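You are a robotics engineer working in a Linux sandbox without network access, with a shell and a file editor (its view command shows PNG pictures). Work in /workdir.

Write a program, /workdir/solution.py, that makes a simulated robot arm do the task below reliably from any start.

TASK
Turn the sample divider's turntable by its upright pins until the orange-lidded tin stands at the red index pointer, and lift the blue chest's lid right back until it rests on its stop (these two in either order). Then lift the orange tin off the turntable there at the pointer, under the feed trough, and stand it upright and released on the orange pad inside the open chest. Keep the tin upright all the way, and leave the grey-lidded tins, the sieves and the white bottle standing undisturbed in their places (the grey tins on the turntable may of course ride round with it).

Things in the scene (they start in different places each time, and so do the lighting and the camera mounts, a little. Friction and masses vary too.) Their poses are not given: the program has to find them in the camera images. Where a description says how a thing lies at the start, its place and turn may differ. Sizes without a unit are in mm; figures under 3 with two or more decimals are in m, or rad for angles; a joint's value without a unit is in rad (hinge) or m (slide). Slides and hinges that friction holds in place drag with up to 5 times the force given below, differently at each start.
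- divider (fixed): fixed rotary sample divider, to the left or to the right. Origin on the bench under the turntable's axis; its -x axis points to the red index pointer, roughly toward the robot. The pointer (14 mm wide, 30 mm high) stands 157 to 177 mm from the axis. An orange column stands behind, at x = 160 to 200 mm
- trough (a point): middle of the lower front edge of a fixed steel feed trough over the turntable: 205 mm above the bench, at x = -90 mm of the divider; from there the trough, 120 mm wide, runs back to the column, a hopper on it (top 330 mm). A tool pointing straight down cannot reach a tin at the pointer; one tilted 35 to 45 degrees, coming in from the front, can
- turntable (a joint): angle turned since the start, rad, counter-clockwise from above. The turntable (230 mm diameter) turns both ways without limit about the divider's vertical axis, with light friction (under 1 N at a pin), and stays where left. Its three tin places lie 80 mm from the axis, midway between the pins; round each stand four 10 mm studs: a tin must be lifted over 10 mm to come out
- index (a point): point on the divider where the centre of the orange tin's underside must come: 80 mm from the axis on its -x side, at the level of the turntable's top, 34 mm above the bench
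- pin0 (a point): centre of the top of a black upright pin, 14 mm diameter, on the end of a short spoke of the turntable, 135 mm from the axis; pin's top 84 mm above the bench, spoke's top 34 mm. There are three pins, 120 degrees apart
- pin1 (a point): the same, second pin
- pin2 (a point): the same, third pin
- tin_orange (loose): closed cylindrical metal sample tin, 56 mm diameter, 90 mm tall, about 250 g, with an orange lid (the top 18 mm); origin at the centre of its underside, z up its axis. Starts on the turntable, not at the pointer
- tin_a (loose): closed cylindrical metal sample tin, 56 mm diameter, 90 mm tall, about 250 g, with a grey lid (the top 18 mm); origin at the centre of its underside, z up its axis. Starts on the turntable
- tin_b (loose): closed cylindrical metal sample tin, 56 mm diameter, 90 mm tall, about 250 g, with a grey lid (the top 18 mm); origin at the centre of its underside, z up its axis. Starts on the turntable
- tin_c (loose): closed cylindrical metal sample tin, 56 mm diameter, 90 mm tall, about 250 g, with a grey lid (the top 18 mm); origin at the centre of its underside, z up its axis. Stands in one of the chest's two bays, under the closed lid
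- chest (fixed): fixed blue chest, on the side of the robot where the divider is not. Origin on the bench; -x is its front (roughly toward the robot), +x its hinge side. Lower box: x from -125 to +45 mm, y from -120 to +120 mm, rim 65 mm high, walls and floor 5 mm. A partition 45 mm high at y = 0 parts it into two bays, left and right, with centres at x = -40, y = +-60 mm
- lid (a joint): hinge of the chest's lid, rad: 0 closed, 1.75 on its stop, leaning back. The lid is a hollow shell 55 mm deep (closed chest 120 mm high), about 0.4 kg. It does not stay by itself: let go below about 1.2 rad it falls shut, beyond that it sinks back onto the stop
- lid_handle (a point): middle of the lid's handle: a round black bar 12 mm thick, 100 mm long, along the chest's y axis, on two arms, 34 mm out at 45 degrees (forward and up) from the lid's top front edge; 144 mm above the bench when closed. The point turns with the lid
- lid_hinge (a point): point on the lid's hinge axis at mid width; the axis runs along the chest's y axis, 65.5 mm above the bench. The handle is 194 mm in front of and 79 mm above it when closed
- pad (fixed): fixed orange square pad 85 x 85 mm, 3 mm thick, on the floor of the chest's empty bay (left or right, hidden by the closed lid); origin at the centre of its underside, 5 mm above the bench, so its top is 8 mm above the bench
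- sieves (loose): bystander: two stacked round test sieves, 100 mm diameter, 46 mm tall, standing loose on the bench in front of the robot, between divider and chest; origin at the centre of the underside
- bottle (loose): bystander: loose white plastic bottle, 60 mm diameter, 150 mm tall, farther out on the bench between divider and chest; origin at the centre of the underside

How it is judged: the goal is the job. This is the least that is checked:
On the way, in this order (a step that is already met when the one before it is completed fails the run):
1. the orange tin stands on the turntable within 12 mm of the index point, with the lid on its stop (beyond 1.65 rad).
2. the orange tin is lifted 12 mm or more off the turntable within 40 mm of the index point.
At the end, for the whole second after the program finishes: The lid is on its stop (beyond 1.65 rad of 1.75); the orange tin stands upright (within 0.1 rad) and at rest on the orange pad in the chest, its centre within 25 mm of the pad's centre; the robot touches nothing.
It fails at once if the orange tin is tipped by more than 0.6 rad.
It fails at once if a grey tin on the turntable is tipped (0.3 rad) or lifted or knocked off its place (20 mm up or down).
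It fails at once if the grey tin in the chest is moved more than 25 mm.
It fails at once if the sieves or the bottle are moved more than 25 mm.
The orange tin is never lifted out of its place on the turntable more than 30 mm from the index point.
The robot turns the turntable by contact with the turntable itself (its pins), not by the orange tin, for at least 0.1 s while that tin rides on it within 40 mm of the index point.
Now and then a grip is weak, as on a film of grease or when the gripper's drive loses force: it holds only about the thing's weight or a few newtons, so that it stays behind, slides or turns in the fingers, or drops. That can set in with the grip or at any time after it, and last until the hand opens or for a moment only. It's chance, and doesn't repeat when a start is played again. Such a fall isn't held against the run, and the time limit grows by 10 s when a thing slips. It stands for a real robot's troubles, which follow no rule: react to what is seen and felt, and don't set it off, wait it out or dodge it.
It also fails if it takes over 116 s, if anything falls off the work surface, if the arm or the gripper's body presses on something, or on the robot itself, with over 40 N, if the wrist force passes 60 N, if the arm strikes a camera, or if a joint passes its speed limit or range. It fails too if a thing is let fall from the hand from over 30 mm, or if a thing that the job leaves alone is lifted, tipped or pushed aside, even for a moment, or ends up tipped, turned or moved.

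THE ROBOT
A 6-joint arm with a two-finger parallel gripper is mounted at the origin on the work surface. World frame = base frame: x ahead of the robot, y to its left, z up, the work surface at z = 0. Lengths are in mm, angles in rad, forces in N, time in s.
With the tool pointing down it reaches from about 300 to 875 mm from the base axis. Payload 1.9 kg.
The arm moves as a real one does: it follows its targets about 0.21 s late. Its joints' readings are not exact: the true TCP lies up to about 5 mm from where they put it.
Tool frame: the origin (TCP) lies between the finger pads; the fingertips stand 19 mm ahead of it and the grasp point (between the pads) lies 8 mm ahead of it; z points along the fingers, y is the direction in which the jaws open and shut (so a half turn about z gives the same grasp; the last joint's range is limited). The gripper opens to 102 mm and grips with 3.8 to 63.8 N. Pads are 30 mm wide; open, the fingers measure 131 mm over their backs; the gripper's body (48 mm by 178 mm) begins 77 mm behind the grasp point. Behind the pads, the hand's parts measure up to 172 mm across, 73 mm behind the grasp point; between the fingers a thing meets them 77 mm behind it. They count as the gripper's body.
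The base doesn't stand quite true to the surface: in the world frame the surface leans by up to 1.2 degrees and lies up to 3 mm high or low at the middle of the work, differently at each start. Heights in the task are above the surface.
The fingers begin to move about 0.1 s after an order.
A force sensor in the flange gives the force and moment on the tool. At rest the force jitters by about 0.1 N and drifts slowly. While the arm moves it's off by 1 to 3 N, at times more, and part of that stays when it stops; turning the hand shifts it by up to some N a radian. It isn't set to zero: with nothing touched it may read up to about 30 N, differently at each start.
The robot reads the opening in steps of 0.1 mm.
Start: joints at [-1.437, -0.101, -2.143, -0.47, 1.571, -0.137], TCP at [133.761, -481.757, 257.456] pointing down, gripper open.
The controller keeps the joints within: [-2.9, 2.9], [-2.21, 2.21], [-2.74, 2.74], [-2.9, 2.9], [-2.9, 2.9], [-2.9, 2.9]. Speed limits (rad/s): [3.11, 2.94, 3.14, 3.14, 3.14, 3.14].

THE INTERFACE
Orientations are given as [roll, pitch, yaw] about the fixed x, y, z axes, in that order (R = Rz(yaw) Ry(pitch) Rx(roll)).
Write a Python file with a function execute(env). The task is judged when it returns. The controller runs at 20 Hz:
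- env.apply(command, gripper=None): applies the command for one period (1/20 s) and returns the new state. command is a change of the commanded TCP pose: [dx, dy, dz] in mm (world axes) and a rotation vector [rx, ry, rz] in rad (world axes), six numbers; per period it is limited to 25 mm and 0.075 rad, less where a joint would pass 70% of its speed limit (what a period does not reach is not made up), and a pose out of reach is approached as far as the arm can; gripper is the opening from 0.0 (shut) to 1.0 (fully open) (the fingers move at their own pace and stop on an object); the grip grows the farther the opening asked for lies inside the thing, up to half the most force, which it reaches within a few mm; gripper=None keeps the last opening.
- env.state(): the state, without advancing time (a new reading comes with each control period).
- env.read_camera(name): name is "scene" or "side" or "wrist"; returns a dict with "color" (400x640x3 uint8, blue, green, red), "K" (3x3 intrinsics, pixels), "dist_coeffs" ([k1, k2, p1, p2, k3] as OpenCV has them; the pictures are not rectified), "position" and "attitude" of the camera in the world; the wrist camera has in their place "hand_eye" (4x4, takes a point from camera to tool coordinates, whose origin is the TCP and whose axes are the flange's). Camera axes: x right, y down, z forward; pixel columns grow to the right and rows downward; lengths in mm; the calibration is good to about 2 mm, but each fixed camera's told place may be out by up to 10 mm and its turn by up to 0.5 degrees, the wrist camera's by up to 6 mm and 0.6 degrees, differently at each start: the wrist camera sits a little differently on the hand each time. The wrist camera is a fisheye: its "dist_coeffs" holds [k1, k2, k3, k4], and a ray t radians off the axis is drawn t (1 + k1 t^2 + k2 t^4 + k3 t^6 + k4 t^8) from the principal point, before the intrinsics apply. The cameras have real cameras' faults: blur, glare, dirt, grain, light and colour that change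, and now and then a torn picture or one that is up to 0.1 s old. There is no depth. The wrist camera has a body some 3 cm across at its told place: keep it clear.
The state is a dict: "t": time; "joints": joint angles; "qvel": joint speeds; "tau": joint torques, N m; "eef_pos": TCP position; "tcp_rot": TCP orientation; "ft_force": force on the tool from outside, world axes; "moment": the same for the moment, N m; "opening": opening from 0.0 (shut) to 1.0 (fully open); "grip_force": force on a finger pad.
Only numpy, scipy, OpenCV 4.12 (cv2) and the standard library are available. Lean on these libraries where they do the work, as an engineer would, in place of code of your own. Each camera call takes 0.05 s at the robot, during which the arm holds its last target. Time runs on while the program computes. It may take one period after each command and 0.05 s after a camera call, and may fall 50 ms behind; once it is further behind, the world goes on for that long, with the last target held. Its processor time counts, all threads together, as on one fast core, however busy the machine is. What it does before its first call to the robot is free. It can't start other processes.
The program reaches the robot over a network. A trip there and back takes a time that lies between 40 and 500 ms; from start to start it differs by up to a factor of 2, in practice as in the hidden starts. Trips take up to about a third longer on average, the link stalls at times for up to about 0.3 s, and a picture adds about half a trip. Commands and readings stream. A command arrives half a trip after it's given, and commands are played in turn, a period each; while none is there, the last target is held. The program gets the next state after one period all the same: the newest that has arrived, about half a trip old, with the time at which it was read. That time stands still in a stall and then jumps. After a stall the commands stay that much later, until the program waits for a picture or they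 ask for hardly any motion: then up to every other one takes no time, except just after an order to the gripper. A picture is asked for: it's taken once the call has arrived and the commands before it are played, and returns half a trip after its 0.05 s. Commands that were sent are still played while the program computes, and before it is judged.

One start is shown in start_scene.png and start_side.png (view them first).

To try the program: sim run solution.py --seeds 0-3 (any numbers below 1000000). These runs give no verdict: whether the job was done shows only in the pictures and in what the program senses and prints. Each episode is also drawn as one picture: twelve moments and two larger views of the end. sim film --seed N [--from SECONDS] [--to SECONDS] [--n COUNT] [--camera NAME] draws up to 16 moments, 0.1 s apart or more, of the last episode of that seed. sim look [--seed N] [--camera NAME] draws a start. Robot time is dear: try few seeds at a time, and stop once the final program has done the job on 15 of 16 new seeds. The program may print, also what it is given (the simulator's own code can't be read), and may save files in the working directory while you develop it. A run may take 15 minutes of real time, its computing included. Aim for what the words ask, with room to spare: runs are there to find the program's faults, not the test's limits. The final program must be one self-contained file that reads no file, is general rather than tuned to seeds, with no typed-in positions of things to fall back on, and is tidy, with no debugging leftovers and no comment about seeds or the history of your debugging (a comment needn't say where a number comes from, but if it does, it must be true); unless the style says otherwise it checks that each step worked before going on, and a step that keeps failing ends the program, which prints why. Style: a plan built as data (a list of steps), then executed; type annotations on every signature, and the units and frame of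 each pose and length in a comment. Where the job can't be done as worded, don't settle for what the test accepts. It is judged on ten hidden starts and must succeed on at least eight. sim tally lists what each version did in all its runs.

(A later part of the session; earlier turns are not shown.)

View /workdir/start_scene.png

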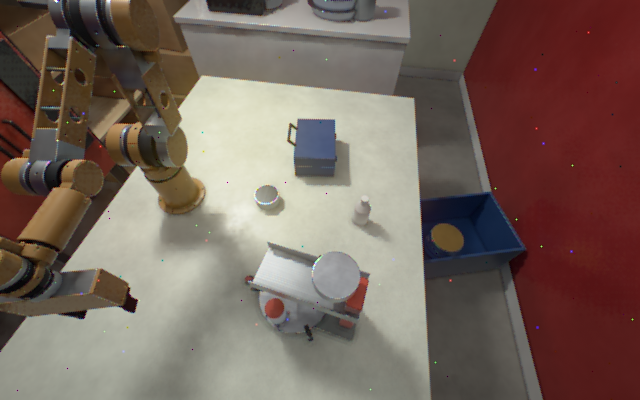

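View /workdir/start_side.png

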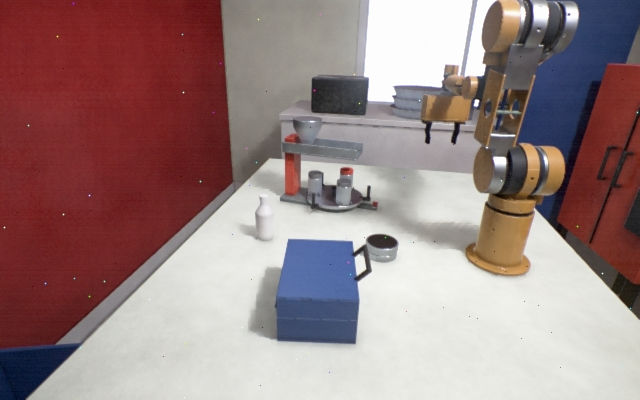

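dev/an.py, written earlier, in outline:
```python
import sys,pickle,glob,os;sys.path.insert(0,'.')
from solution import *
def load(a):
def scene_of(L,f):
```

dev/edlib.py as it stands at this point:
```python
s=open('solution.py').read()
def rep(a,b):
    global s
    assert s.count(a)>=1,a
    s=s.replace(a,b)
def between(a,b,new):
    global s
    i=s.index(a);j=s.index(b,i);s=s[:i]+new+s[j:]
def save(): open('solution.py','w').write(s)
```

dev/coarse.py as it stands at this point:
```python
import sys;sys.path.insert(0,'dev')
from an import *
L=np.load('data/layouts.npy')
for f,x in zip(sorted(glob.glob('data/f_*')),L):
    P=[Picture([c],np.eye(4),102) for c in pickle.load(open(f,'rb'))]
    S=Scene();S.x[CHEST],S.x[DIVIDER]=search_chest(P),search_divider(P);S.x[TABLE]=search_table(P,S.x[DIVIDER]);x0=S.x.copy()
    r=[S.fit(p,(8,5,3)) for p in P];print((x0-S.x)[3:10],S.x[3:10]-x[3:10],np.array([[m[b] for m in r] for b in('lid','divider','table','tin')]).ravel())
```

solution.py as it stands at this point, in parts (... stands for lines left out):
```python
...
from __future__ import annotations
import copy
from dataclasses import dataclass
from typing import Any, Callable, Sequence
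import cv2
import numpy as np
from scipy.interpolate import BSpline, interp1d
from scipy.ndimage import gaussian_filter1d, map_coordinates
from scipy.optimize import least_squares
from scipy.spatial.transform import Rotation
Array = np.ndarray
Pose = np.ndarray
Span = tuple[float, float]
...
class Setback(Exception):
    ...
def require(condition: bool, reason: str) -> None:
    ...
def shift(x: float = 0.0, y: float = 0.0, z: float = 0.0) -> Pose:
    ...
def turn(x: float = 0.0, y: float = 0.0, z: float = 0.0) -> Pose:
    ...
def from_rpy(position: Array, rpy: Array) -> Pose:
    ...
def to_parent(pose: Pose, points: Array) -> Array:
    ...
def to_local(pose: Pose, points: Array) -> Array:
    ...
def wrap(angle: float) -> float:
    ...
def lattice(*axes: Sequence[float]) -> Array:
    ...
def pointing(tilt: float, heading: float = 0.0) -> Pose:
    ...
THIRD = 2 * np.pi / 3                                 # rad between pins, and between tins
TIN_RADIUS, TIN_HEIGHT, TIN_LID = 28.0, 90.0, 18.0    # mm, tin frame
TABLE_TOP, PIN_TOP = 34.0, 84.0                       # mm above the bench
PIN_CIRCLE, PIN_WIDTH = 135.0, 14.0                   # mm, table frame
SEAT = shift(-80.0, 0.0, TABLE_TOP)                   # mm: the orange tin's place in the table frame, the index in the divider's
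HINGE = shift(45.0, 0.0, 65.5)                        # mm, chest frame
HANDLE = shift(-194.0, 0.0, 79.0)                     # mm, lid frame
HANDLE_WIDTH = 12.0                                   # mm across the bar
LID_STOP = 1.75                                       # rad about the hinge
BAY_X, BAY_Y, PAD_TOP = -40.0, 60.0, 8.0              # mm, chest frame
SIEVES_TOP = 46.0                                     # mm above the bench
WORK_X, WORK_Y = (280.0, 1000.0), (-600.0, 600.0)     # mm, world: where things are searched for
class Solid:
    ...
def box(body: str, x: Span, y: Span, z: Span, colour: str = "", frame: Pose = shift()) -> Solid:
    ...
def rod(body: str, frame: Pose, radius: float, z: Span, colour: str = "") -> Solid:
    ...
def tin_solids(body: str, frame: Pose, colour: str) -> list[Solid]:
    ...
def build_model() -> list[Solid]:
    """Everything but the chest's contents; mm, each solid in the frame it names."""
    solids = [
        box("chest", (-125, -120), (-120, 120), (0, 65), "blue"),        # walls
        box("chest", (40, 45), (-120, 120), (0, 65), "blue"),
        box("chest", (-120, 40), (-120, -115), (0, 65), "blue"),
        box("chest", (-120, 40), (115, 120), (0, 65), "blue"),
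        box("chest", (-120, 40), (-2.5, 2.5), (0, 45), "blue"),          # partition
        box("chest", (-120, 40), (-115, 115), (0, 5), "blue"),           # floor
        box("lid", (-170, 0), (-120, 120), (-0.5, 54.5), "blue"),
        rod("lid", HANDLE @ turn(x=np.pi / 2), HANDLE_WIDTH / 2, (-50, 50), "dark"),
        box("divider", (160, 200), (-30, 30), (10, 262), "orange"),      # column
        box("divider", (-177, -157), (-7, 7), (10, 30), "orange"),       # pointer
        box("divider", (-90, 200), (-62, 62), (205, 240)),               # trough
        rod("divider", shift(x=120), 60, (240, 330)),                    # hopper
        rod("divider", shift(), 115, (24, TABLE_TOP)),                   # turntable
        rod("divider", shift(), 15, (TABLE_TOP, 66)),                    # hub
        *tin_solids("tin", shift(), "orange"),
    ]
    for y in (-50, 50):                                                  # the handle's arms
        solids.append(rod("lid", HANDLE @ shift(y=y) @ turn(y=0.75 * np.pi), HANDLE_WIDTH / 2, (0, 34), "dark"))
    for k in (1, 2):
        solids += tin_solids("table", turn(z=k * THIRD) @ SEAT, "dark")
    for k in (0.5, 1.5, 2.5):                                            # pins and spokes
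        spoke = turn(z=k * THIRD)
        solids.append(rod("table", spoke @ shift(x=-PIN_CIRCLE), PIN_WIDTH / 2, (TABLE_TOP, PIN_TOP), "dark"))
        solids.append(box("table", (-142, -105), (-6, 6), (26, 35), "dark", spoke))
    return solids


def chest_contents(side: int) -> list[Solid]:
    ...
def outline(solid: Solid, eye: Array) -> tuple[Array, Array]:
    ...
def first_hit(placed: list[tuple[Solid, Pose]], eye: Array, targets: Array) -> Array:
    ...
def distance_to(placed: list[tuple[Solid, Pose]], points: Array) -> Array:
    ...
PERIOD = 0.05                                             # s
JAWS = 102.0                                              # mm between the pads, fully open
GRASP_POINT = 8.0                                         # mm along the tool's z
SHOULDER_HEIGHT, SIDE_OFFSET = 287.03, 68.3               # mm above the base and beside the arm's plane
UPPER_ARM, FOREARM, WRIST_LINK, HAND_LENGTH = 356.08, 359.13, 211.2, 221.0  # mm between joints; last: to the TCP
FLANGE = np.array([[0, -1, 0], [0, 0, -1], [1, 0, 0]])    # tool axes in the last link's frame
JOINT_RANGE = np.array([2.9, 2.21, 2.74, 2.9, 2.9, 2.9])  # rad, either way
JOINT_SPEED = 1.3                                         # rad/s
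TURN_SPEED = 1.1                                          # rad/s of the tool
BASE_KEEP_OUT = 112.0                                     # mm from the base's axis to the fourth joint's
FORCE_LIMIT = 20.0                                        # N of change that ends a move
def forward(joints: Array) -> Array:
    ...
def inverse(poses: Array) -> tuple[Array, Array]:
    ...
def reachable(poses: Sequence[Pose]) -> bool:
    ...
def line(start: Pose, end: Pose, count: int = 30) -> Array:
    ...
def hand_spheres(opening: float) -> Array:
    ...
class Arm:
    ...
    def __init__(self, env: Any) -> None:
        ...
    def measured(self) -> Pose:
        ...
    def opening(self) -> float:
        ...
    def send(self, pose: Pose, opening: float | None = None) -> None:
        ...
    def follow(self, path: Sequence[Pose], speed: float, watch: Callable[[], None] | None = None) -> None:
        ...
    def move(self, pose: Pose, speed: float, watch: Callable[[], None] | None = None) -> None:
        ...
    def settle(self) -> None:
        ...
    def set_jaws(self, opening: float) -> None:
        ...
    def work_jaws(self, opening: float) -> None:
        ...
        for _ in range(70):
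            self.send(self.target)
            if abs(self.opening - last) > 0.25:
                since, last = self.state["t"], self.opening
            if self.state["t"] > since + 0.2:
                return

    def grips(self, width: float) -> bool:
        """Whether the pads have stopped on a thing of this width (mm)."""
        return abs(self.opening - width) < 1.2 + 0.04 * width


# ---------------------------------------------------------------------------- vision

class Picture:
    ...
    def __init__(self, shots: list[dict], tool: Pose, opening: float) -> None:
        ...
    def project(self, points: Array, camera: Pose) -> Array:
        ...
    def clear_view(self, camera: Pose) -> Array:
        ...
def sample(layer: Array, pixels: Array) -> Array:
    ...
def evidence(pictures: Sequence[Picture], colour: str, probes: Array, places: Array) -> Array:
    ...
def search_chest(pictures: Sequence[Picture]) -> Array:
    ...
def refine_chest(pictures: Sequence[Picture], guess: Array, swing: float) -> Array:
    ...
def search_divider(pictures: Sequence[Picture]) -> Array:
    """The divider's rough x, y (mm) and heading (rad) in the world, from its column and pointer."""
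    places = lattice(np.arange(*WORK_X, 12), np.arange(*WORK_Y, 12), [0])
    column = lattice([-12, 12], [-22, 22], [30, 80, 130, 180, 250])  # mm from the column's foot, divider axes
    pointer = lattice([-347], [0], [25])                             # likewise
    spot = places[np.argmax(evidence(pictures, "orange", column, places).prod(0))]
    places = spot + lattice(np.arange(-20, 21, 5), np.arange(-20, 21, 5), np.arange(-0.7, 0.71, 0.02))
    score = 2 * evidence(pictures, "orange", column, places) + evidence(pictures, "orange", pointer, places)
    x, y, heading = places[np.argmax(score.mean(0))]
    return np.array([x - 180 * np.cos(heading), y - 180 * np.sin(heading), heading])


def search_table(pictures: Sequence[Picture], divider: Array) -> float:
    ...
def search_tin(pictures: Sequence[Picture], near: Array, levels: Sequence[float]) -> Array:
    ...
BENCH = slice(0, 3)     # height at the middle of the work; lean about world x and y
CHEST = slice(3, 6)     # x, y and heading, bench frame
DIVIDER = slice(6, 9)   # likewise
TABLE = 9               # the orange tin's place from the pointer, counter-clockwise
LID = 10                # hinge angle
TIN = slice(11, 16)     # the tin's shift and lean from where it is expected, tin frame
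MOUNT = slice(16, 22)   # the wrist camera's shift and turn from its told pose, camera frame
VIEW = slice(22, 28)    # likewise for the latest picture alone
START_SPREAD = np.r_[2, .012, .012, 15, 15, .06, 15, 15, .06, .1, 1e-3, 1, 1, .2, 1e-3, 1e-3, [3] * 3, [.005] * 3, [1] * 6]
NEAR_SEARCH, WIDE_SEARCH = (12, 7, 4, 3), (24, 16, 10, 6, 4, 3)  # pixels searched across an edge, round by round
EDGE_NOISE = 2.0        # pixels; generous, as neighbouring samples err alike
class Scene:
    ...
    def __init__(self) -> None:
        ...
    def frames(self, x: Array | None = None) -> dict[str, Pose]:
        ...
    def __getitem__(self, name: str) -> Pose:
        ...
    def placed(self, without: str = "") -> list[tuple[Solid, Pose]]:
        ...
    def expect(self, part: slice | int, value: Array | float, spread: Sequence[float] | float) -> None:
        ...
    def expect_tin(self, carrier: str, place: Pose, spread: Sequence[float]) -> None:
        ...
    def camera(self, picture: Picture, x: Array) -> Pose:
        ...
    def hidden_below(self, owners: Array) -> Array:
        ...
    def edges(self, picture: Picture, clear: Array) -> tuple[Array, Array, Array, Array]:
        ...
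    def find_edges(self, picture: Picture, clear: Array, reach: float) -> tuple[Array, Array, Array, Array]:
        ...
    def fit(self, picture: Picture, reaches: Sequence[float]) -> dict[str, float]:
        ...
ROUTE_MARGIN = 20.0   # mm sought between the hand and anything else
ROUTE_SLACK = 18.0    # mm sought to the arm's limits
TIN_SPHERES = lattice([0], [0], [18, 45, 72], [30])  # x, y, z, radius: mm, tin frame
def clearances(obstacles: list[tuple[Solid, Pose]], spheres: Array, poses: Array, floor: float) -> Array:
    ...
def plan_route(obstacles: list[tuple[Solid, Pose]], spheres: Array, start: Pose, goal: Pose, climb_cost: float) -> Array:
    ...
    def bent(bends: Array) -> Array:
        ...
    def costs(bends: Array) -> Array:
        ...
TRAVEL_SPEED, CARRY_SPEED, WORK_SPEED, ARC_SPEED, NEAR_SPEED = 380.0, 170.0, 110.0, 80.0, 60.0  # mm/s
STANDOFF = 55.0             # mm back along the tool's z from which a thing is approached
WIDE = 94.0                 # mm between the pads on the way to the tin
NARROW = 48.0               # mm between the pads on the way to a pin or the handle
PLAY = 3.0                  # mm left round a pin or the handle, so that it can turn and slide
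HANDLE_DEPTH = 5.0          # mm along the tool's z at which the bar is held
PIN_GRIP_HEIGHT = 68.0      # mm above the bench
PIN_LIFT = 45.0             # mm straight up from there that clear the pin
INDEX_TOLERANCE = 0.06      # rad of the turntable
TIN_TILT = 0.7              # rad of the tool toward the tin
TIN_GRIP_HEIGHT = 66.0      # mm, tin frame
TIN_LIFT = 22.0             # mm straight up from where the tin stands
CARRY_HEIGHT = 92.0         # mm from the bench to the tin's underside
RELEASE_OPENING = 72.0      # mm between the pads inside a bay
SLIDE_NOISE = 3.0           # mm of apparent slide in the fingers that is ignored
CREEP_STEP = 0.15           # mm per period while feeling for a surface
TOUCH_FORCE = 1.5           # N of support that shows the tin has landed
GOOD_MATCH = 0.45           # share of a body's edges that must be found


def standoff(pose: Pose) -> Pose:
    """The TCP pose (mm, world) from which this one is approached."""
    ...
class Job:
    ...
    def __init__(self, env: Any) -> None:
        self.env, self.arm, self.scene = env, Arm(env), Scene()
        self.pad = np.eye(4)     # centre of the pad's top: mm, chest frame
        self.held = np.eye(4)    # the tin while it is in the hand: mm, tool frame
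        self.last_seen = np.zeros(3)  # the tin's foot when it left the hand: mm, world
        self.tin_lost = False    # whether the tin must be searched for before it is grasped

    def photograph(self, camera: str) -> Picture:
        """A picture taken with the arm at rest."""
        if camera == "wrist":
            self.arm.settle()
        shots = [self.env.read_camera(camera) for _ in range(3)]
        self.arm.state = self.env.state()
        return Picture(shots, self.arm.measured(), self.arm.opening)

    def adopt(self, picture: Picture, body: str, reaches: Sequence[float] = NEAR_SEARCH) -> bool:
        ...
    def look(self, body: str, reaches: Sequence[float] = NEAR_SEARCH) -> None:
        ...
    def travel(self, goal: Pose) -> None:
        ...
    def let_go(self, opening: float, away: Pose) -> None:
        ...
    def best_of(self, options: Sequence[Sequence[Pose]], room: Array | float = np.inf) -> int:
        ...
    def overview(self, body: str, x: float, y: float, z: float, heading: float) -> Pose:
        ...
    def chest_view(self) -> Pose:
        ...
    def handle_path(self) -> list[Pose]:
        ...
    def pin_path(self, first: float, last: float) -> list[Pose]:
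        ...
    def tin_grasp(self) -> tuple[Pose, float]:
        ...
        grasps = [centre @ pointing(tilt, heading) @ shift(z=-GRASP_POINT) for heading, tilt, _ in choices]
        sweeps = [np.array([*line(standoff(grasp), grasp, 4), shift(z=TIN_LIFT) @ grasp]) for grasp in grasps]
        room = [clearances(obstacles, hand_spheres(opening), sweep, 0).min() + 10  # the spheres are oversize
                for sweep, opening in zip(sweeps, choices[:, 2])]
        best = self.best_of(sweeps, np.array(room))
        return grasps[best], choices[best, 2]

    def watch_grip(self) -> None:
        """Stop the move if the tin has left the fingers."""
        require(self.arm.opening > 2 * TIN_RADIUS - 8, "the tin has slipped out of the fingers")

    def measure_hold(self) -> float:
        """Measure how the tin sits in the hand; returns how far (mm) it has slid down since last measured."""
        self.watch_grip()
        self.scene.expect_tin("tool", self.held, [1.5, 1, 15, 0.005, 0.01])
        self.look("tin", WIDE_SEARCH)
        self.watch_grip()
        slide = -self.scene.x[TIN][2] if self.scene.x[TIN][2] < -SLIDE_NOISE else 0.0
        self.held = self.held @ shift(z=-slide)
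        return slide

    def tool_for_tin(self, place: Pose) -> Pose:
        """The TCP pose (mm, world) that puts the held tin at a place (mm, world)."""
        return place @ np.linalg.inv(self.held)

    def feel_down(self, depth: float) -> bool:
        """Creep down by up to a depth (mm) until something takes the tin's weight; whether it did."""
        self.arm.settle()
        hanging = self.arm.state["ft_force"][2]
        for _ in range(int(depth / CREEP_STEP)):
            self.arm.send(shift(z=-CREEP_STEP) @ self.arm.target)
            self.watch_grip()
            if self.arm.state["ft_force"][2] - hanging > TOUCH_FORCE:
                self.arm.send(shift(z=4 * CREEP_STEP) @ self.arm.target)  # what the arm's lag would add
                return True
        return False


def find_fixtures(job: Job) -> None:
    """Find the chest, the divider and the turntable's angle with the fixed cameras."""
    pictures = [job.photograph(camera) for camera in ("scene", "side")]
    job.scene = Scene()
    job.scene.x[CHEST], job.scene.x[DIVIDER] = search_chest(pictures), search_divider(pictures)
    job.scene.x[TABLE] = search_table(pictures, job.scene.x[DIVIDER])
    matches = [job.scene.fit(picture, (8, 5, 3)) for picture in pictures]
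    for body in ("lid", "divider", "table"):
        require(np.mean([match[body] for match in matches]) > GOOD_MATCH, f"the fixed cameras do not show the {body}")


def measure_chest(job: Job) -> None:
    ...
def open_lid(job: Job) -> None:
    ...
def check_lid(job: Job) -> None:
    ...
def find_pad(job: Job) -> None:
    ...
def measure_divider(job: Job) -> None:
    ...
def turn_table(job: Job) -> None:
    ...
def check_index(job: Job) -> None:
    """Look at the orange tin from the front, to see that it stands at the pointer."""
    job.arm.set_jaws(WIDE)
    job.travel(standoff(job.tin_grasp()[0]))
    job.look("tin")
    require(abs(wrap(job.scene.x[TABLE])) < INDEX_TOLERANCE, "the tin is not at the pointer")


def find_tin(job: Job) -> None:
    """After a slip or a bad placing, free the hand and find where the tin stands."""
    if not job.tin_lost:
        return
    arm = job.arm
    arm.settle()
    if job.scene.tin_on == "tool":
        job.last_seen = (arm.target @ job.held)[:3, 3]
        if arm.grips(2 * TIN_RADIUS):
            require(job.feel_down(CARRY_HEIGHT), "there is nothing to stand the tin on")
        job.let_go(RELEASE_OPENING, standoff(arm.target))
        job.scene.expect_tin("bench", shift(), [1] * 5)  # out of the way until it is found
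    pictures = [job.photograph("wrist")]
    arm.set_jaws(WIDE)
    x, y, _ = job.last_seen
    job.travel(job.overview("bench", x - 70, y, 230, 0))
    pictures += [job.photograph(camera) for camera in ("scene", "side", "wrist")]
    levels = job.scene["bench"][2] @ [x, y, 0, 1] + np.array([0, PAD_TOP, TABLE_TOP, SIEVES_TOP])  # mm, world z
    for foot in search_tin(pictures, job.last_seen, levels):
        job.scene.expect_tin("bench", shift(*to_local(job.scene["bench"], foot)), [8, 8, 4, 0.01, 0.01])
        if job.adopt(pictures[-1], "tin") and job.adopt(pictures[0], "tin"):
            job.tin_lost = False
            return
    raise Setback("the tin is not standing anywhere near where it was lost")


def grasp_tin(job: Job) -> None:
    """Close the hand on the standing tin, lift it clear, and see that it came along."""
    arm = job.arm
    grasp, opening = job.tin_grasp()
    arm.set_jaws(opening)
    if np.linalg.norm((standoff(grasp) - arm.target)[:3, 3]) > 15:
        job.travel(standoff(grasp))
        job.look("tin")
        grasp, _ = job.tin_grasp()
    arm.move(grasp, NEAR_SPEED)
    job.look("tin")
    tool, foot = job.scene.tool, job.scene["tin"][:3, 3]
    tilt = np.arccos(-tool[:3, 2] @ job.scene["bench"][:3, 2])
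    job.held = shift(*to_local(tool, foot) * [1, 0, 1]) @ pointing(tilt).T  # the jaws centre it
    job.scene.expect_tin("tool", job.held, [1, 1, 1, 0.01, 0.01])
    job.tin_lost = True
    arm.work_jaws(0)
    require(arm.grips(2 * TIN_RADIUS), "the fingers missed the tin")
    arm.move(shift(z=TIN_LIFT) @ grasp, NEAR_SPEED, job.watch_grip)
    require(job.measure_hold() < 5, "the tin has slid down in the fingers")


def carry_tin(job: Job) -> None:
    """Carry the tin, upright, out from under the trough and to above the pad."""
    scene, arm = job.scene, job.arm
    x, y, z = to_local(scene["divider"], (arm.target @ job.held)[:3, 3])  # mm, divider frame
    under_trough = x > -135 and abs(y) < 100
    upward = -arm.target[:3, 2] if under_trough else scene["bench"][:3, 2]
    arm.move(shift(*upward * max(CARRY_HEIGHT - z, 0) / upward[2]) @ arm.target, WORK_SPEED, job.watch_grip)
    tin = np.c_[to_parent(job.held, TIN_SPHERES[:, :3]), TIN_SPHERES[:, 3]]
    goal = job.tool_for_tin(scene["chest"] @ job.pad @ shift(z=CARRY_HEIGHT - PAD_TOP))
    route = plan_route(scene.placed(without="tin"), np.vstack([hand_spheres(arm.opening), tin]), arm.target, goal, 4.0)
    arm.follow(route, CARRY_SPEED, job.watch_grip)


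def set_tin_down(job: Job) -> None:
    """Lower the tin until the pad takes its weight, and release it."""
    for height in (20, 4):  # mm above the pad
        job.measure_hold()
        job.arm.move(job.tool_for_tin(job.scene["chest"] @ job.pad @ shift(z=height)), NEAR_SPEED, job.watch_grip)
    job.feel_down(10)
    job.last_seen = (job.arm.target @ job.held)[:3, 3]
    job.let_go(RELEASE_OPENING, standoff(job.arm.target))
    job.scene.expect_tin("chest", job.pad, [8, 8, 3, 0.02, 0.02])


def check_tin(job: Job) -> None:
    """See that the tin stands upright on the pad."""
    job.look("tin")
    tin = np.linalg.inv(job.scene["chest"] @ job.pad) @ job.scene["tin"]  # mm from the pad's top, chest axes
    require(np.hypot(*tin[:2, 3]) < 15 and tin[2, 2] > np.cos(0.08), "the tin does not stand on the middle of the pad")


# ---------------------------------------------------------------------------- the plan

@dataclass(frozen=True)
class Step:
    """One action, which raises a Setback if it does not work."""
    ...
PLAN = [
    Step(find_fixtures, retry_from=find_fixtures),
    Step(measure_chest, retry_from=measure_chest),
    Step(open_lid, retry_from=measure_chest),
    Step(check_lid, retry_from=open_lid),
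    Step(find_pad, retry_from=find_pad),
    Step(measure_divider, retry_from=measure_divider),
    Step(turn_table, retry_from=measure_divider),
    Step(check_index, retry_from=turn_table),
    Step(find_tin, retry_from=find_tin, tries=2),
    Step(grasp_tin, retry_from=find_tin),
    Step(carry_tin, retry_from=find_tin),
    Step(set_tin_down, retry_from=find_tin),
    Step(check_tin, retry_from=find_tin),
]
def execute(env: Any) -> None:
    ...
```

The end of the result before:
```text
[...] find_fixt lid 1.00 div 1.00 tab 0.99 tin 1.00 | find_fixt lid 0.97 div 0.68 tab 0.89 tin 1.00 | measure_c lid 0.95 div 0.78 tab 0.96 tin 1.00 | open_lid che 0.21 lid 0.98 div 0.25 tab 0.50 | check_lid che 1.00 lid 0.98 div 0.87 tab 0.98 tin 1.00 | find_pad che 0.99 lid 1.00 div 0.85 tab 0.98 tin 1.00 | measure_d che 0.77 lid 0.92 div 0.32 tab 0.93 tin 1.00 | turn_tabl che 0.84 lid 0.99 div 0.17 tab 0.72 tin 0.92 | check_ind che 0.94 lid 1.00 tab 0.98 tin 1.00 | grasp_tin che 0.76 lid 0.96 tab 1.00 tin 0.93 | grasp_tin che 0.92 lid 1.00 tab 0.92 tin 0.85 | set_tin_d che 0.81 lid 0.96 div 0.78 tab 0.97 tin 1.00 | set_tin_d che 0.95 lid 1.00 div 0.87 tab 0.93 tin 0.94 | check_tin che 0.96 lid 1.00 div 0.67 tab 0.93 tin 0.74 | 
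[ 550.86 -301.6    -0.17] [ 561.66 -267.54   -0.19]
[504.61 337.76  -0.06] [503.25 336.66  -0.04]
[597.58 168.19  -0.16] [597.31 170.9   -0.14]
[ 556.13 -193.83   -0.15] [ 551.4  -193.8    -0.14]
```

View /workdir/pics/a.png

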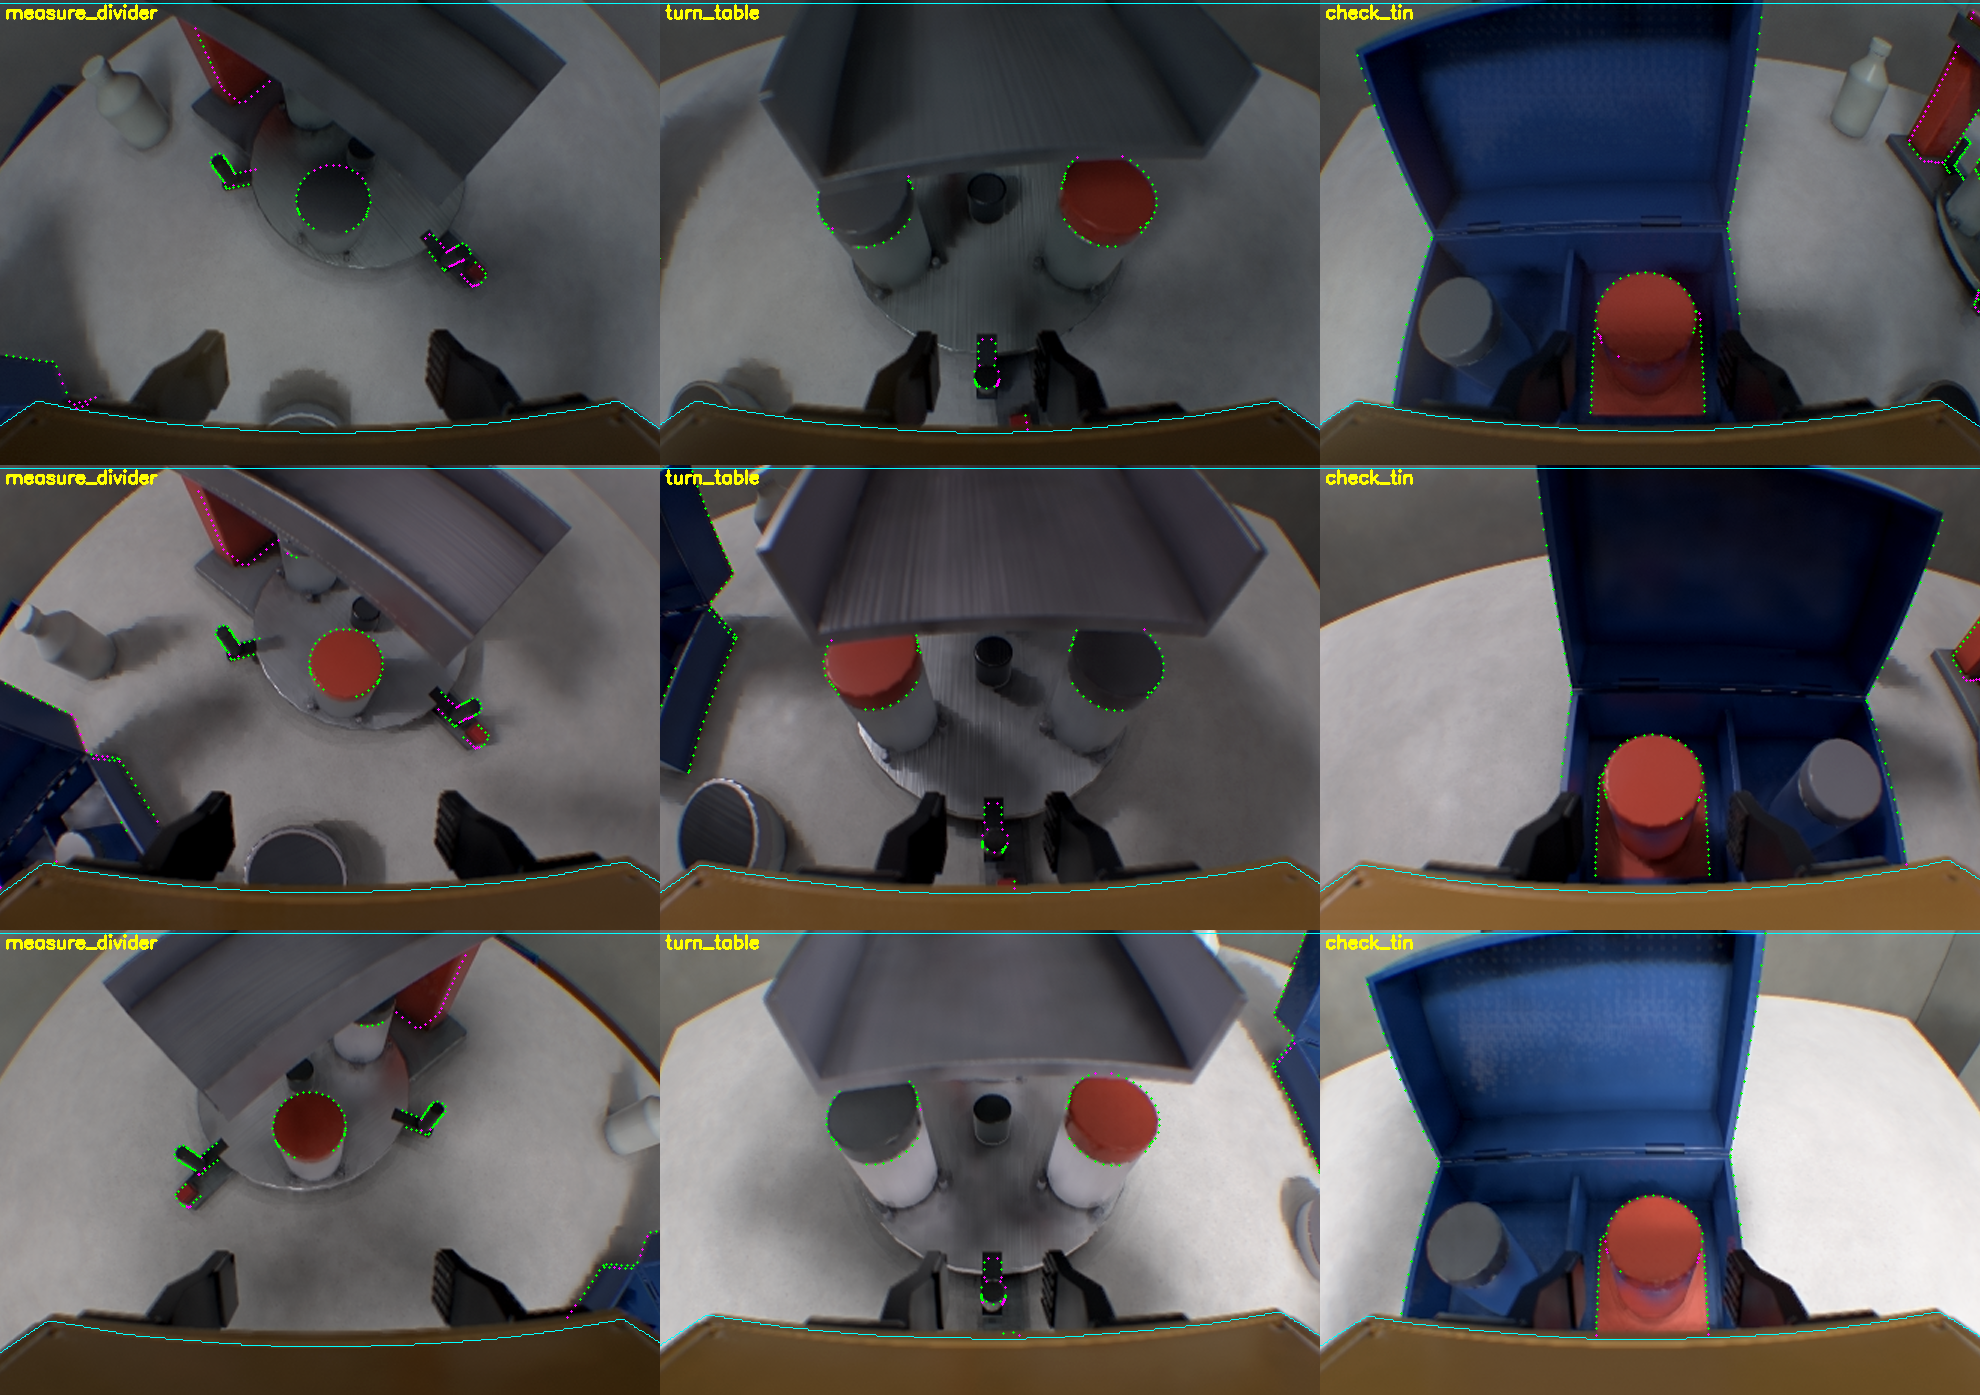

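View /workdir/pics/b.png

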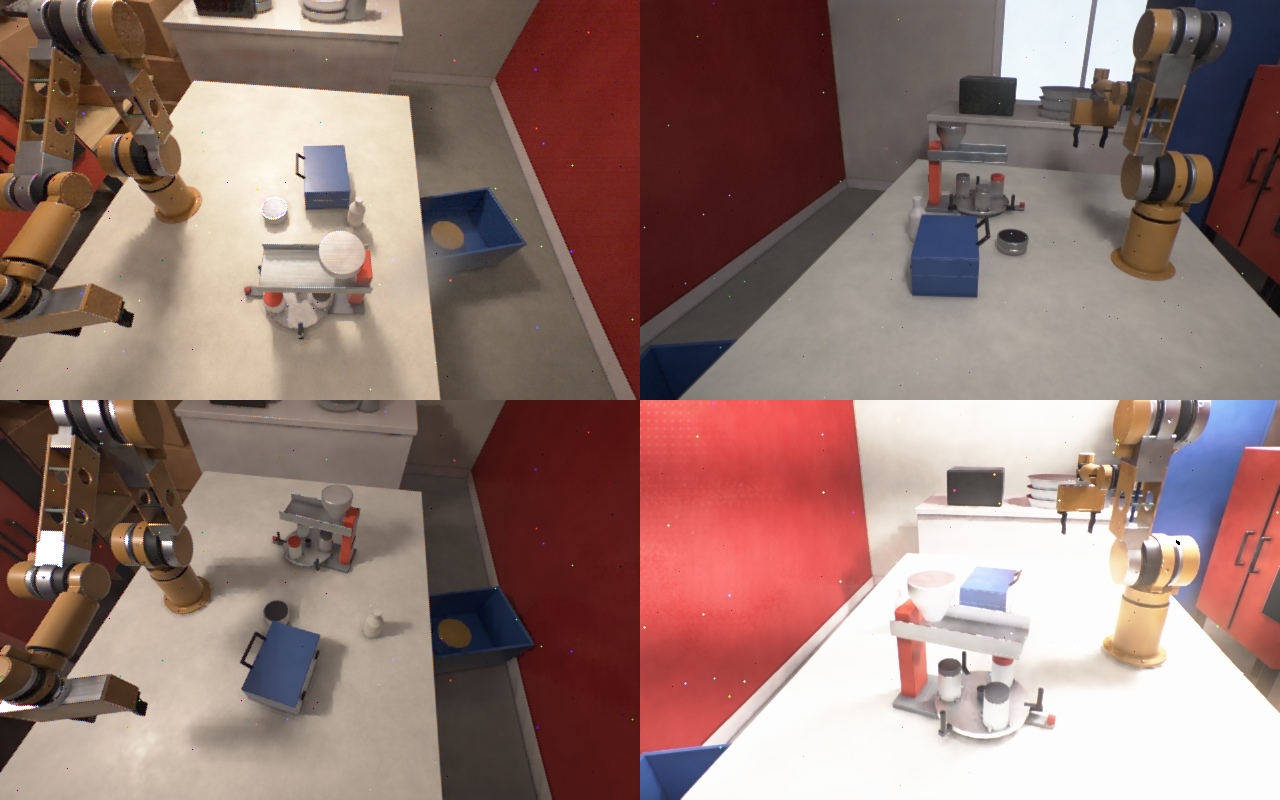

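```bash
cd /workdir; python3 - <<'E'
import sys;sys.path.insert(0,'dev')
from an import *
V=[]
for n in('21925596','21925155','21926645','21892162'):
    L=load(n)
    for i in (0,1,2,6,-1): V.append(scene_of(L,L['fits'][i]))
def sc(w,z0,z1):
    t=[]
    for S,p in V:
        S.solids[8]=box("divider",(160,200),(-w,w),(z0,z1),"orange");cl=p.clear_view(S.camera(p,S.x))
        o=S.edges(p,cl)[0];b,off,f,_=S.find_edges(p,cl,8);t.append(off[(o==8)&f])
    t=np.concatenate(t);return np.mean(np.minimum(abs(t),3)).round(2),np.median(t)
for w in(30,33,35,37,40):print(w,[sc(w,z,262) for z in(6,10,14)])
for z in(255,260,265,270):print(z,sc(35,12,z))
E
```

```text
30 [(np.float64(1.49), np.float64(0.25)), (np.float64(1.39), np.float64(0.25)), (np.float64(1.28), np.float64(0.25))]
33 [(np.float64(1.36), np.float64(0.0)), (np.float64(1.27), np.float64(0.0)), (np.float64(1.14), np.float64(0.0))]
35 [(np.float64(1.37), np.float64(-0.5)), (np.float64(1.29), np.float64(-0.25)), (np.float64(1.15), np.float64(-0.25))]
37 [(np.float64(1.34), np.float64(-0.75)), (np.float64(1.27), np.float64(-0.5)), (np.float64(1.14), np.float64(-0.5))]
40 [(np.float64(1.42), np.float64(-1.0)), (np.float64(1.35), np.float64(-1.0)), (np.float64(1.22), np.float64(-1.0))]
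255 (np.float64(1.21), np.float64(-0.25))
260 (np.float64(1.2), np.float64(-0.25))
265 (np.float64(1.25), np.float64(-0.25))
270 (np.float64(1.29), np.float64(-0.5))
```

```bash
cd /workdir; python3 - <<'E'
import sys;sys.path.insert(0,'dev')
from edlib import *
rep('(-30, 30), (10, 262), "orange"), ','(-35, 35), (15, 260), "orange"), ')
rep('[-22, 22], [30, 80, 130, 180, 250]','[-28, 28], [25, 70, 120, 170, 255]')
between('    job.scene = Scene()\n    job.scene.x[CHEST]','    for body in ("lid"','''    divider = search_divider(pictures)
    guess = np.r_[search_chest(pictures), divider, search_table(pictures, divider)]
    for reaches in (NEAR_SEARCH, (5, 3)):  # the second round starts afresh from what the first found
        job.scene = Scene()
        job.scene.x[LAYOUT] = guess
        matches = [job.scene.fit(picture, reaches) for picture in pictures]
        guess = job.scene.x[LAYOUT]
''')
rep('''LID = 10 ''','''LAYOUT = slice(3, 10)   # those three together
LID = 10 ''')
between('def find_tin','def check_tin','''def find_tin(job: Job) -> None:
    """After a slip or a bad placing, find where the tin stands."""
    if job.last_seen is None or job.holds_tin():
        return
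    arm = job.arm
    if job.scene.tin_on == "tool":
        job.release_tin()
    job.scene.expect_tin("bench", shift(*to_local(job.scene["bench"], job.last_seen) * [1, 1, 0]), [1] * 5)
    pictures = [job.photograph("wrist")]
    arm.set_jaws(WIDE)
    x, y, _ = job.last_seen
    job.travel(job.overview("bench", x - 70, y, 230, 0))
    pictures += [job.photograph(camera) for camera in ("scene", "side", "wrist")]
    levels = job.scene["bench"][2] @ [x, y, 0, 1] + np.array([0, PAD_TOP, TABLE_TOP, SIEVES_TOP])  # mm, world z
    for foot in search_tin(pictures, job.last_seen, levels):
        job.scene.expect_tin("bench", shift(*to_local(job.scene["bench"], foot)), [8, 8, 4, 0.01, 0.01])
        if job.adopt(pictures[-1], "tin"):
            job.last_seen = None
            return
    raise Setback("the tin is not standing anywhere near where it was lost")


def grasp_tin(job: Job) -> None:
    """Close the hand on the standing tin, lift it clear, and see that it came along."""
    if job.holds_tin():
        return
    arm = job.arm
    grasp, opening = job.tin_grasp()
    arm.set_jaws(opening)
    if np.linalg.norm((standoff(grasp) - arm.target)[:3, 3]) > 15:
        job.travel(standoff(grasp))
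        job.look("tin")
        grasp, _ = job.tin_grasp()
    arm.move(grasp, NEAR_SPEED)
    job.look("tin")
    tool, stand = job.scene.tool, job.scene["tin"]
    tilt = np.arccos(-tool[:3, 2] @ job.scene["bench"][:3, 2])
    job.held = shift(*to_local(tool, stand[:3, 3]) * [1, 0, 1]) @ pointing(tilt).T  # the jaws centre it
    job.scene.expect_tin("tool", job.held, [1, 1, 1, 0.01, 0.01])
    job.last_seen = stand[:3, 3]
    arm.work_jaws(0)
    try:
        require(job.holds_tin(), "the fingers missed the tin")
        arm.move(shift(z=TIN_LIFT) @ grasp, NEAR_SPEED, job.watch_grip)
        require(job.measure_hold() < MOST_SLIDE, "the tin has slid down in the fingers")
    except Setback:
        above = (arm.target @ job.held - stand)[2, 3]  # mm that the tin hangs over where it stood
        arm.move(shift(z=-max(above - 3, 0)) @ arm.target, NEAR_SPEED / 2)
        job.release_tin()
        job.scene.expect_tin("bench", np.linalg.inv(job.scene["bench"]) @ stand, [4, 4, 3, 0.02, 0.02])
        if job.adopt(job.photograph("wrist"), "tin"):
            job.last_seen = None
        raise


def carry_tin(job: Job) -> None:
    """Carry the tin, upright, out from under the trough and to above the pad."""
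    scene, arm = job.scene, job.arm
    x, y, z = to_local(scene["divider"], (arm.target @ job.held)[:3, 3])  # mm, divider frame
    under_trough = x > -135 and abs(y) < 100
    upward = -arm.target[:3, 2] if under_trough else scene["bench"][:3, 2]
    arm.move(shift(*upward * max(CARRY_HEIGHT - z, 0) / upward[2]) @ arm.target, WORK_SPEED, job.watch_grip)
    tin = np.c_[to_parent(job.held, TIN_SPHERES[:, :3]), TIN_SPHERES[:, 3]]
    goal = job.tool_for_tin(scene["chest"] @ job.pad @ shift(z=CARRY_HEIGHT - PAD_TOP))
    route = plan_route(scene.placed(without="tin"), np.vstack([hand_spheres(arm.opening), tin]), arm.target, goal, 4.0)
    arm.follow(route, CARRY_SPEED, job.watch_grip)


def set_tin_down(job: Job) -> None:
    """Lower the tin until the pad takes its weight, and release it."""
    for height, speed in ((16, NEAR_SPEED), (4, NEAR_SPEED / 2)):  # mm above the pad
        job.measure_hold()
        job.arm.move(job.tool_for_tin(job.scene["chest"] @ job.pad @ shift(z=height)), speed, job.watch_grip)
    job.feel_down(10)
    job.release_tin()
    job.scene.expect_tin("chest", job.pad, [8, 8, 3, 0.02, 0.02])


''')
between('    def watch_grip','    def measure_hold','''    def holds_tin(self) -> bool:
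        """Whether the hand is shut on the tin."""
        return self.scene.tin_on == "tool" and abs(self.arm.opening - 2 * TIN_RADIUS) < 4

    def watch_grip(self) -> None:
        """Note where the held tin is, and stop the move if it has left the fingers."""
        require(self.holds_tin(), "the tin has slipped out of the fingers")
        self.last_seen = (self.arm.measured() @ self.held)[:3, 3]

    def release_tin(self) -> None:
        """Open the jaws and draw the hand back from where the tin is, or was."""
        self.arm.settle()
        self.let_go(RELEASE_OPENING, standoff(self.arm.target))

''')
between('\n    def grips(','\n\n# ------','')
between('        self.last_seen = np.zeros','\n    def photograph','''        self.last_seen: Array | None = None  # the tin's foot (mm, world) while the hand has it or has lost it
''')
between('    def feel_down','def find_fixtures','''    def feel_down(self, depth: float) -> None:
        """Creep down until something takes the tin's weight, by no more than a depth (mm)."""
        self.arm.settle()
        hanging = self.arm.state["ft_force"][2]
        for _ in range(int(depth / CREEP_STEP)):
            self.arm.send(shift(z=-CREEP_STEP) @ self.arm.target)
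            self.watch_grip()
            if self.arm.state["ft_force"][2] - hanging > TOUCH_FORCE:
                self.arm.send(shift(z=4 * CREEP_STEP) @ self.arm.target)  # what the arm's lag would add
                return


''')
rep('CREEP_STEP = 0.15 ','MOST_SLIDE = 6.0            # mm of slide on lifting beyond which the tin is grasped again\nCREEP_STEP = 0.2  ')
save()
E
cat > dev/coarse.py <<'E'
import sys;sys.path.insert(0,'dev')
from an import *
import solution
sets=[[Picture([c],np.eye(4),102) for c in pickle.load(open(f,'rb'))] for f in sorted(glob.glob('data/f_*'))]
for P in sets:
    d=search_divider(P);g=g0=np.r_[search_chest(P),d,search_table(P,d)];o=[]
    for re in (NEAR_SEARCH,(5,3)):
        S=Scene();S.x[LAYOUT]=g;r=[S.fit(p,re) for p in P];g=S.x[LAYOUT];o.append(np.array([[m[b] for m in r] for b in('lid','divider','table')]).ravel())
    print(g0-g,*o)
E
python3 dev/coarse.py
```

```text
[ 0.41 -5.4   0.02  0.78 -4.85  0.    0.  ] [0.99 0.97 0.98 0.95 0.77 0.92] [0.99 0.97 0.98 0.95 0.81 0.92]
[-2.9   4.05  0.03  0.89 -1.3  -0.03  0.  ] [0.99 0.99 0.97 0.94 0.88 0.74] [0.99 0.99 0.97 0.96 0.88 0.74]
[-6.31 -5.52  0.01  4.69  9.79  0.02 -0.07] [0.99 0.94 0.9  0.94 0.78 0.84] [0.98 0.95 0.88 0.92 0.79 0.84]
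[-1.13  4.54  0.01  0.13 10.19  0.02 -0.05] [1.   0.97 1.   0.97 0.99 0.88] [1.   0.97 1.   0.97 0.99 0.87]
[-1.51  3.76  0.01  1.48 11.3   0.07 -0.06] [1.   1.   0.91 1.   0.77 0.96] [1.   1.   0.91 1.   0.75 0.96]
[ 2.8  -0.31  0.01 -1.25  1.86 -0.01  0.  ] [1.   0.93 0.95 0.81 0.94 0.75] [1.   0.93 0.95 0.8  0.94 0.75]
[ 3.05 -1.6  -0.02  4.74  7.43  0.03 -0.02] [1.   0.95 1.   1.   0.77 0.91] [1.   0.95 1.   1.   0.77 0.9 ]
[ 5.16 -0.82  0.   -0.35 -4.36 -0.04 -0.01] [1.   0.97 1.   0.98 0.97 0.81] [0.99 0.97 1.   0.98 0.97 0.81]
[-3.32 42.28  0.01  6.14 32.62 -0.07  0.06] [0.99 0.98 0.95 0.95 0.69 0.77] [0.98 0.98 0.95 0.97 0.67 0.79]
[-6.46 -0.29  0.03  0.88 16.83  0.19  0.12] [1.   0.96 0.98 0.84 0.9  0.91] [1.   0.81 0.95 0.16 0.88 0.24]
[ 3.74  2.98 -0.02  3.15  4.51 -0.01 -0.03] [1.   1.   0.91 0.82 0.87 0.68] [1.   1.   0.96 0.82 0.87 0.68]
[  5.41 -25.25   0.03   5.78   0.27   0.03  -0.03] [0.99 0.78 1.   0.94 1.   0.83] [0.99 0.78 0.97 0.94 0.99 0.79]
[-0.91  5.92  0.02  3.12  7.72  0.02 -0.06] [0.99 0.98 0.97 0.84 0.44 0.88] [0.99 0.98 0.97 0.84 0.43 0.88]
[-1.14 -2.56  0.01 -0.94  2.11 -0.02  0.01] [0.99 0.74 1.   0.95 0.76 0.85] [0.99 0.74 1.   0.97 0.74 0.84]
[ 1.6   3.46  0.03 -1.26  4.94  0.04 -0.03] [1.   0.95 1.   0.96 0.86 0.93] [1.   0.95 1.   0.97 0.87 0.93]
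[-1.15  4.9   0.03  6.64  5.49  0.02 -0.01] [1.   0.86 0.98 0.93 0.47 0.8 ] [1.   0.87 1.   0.87 0.46 0.76]
```

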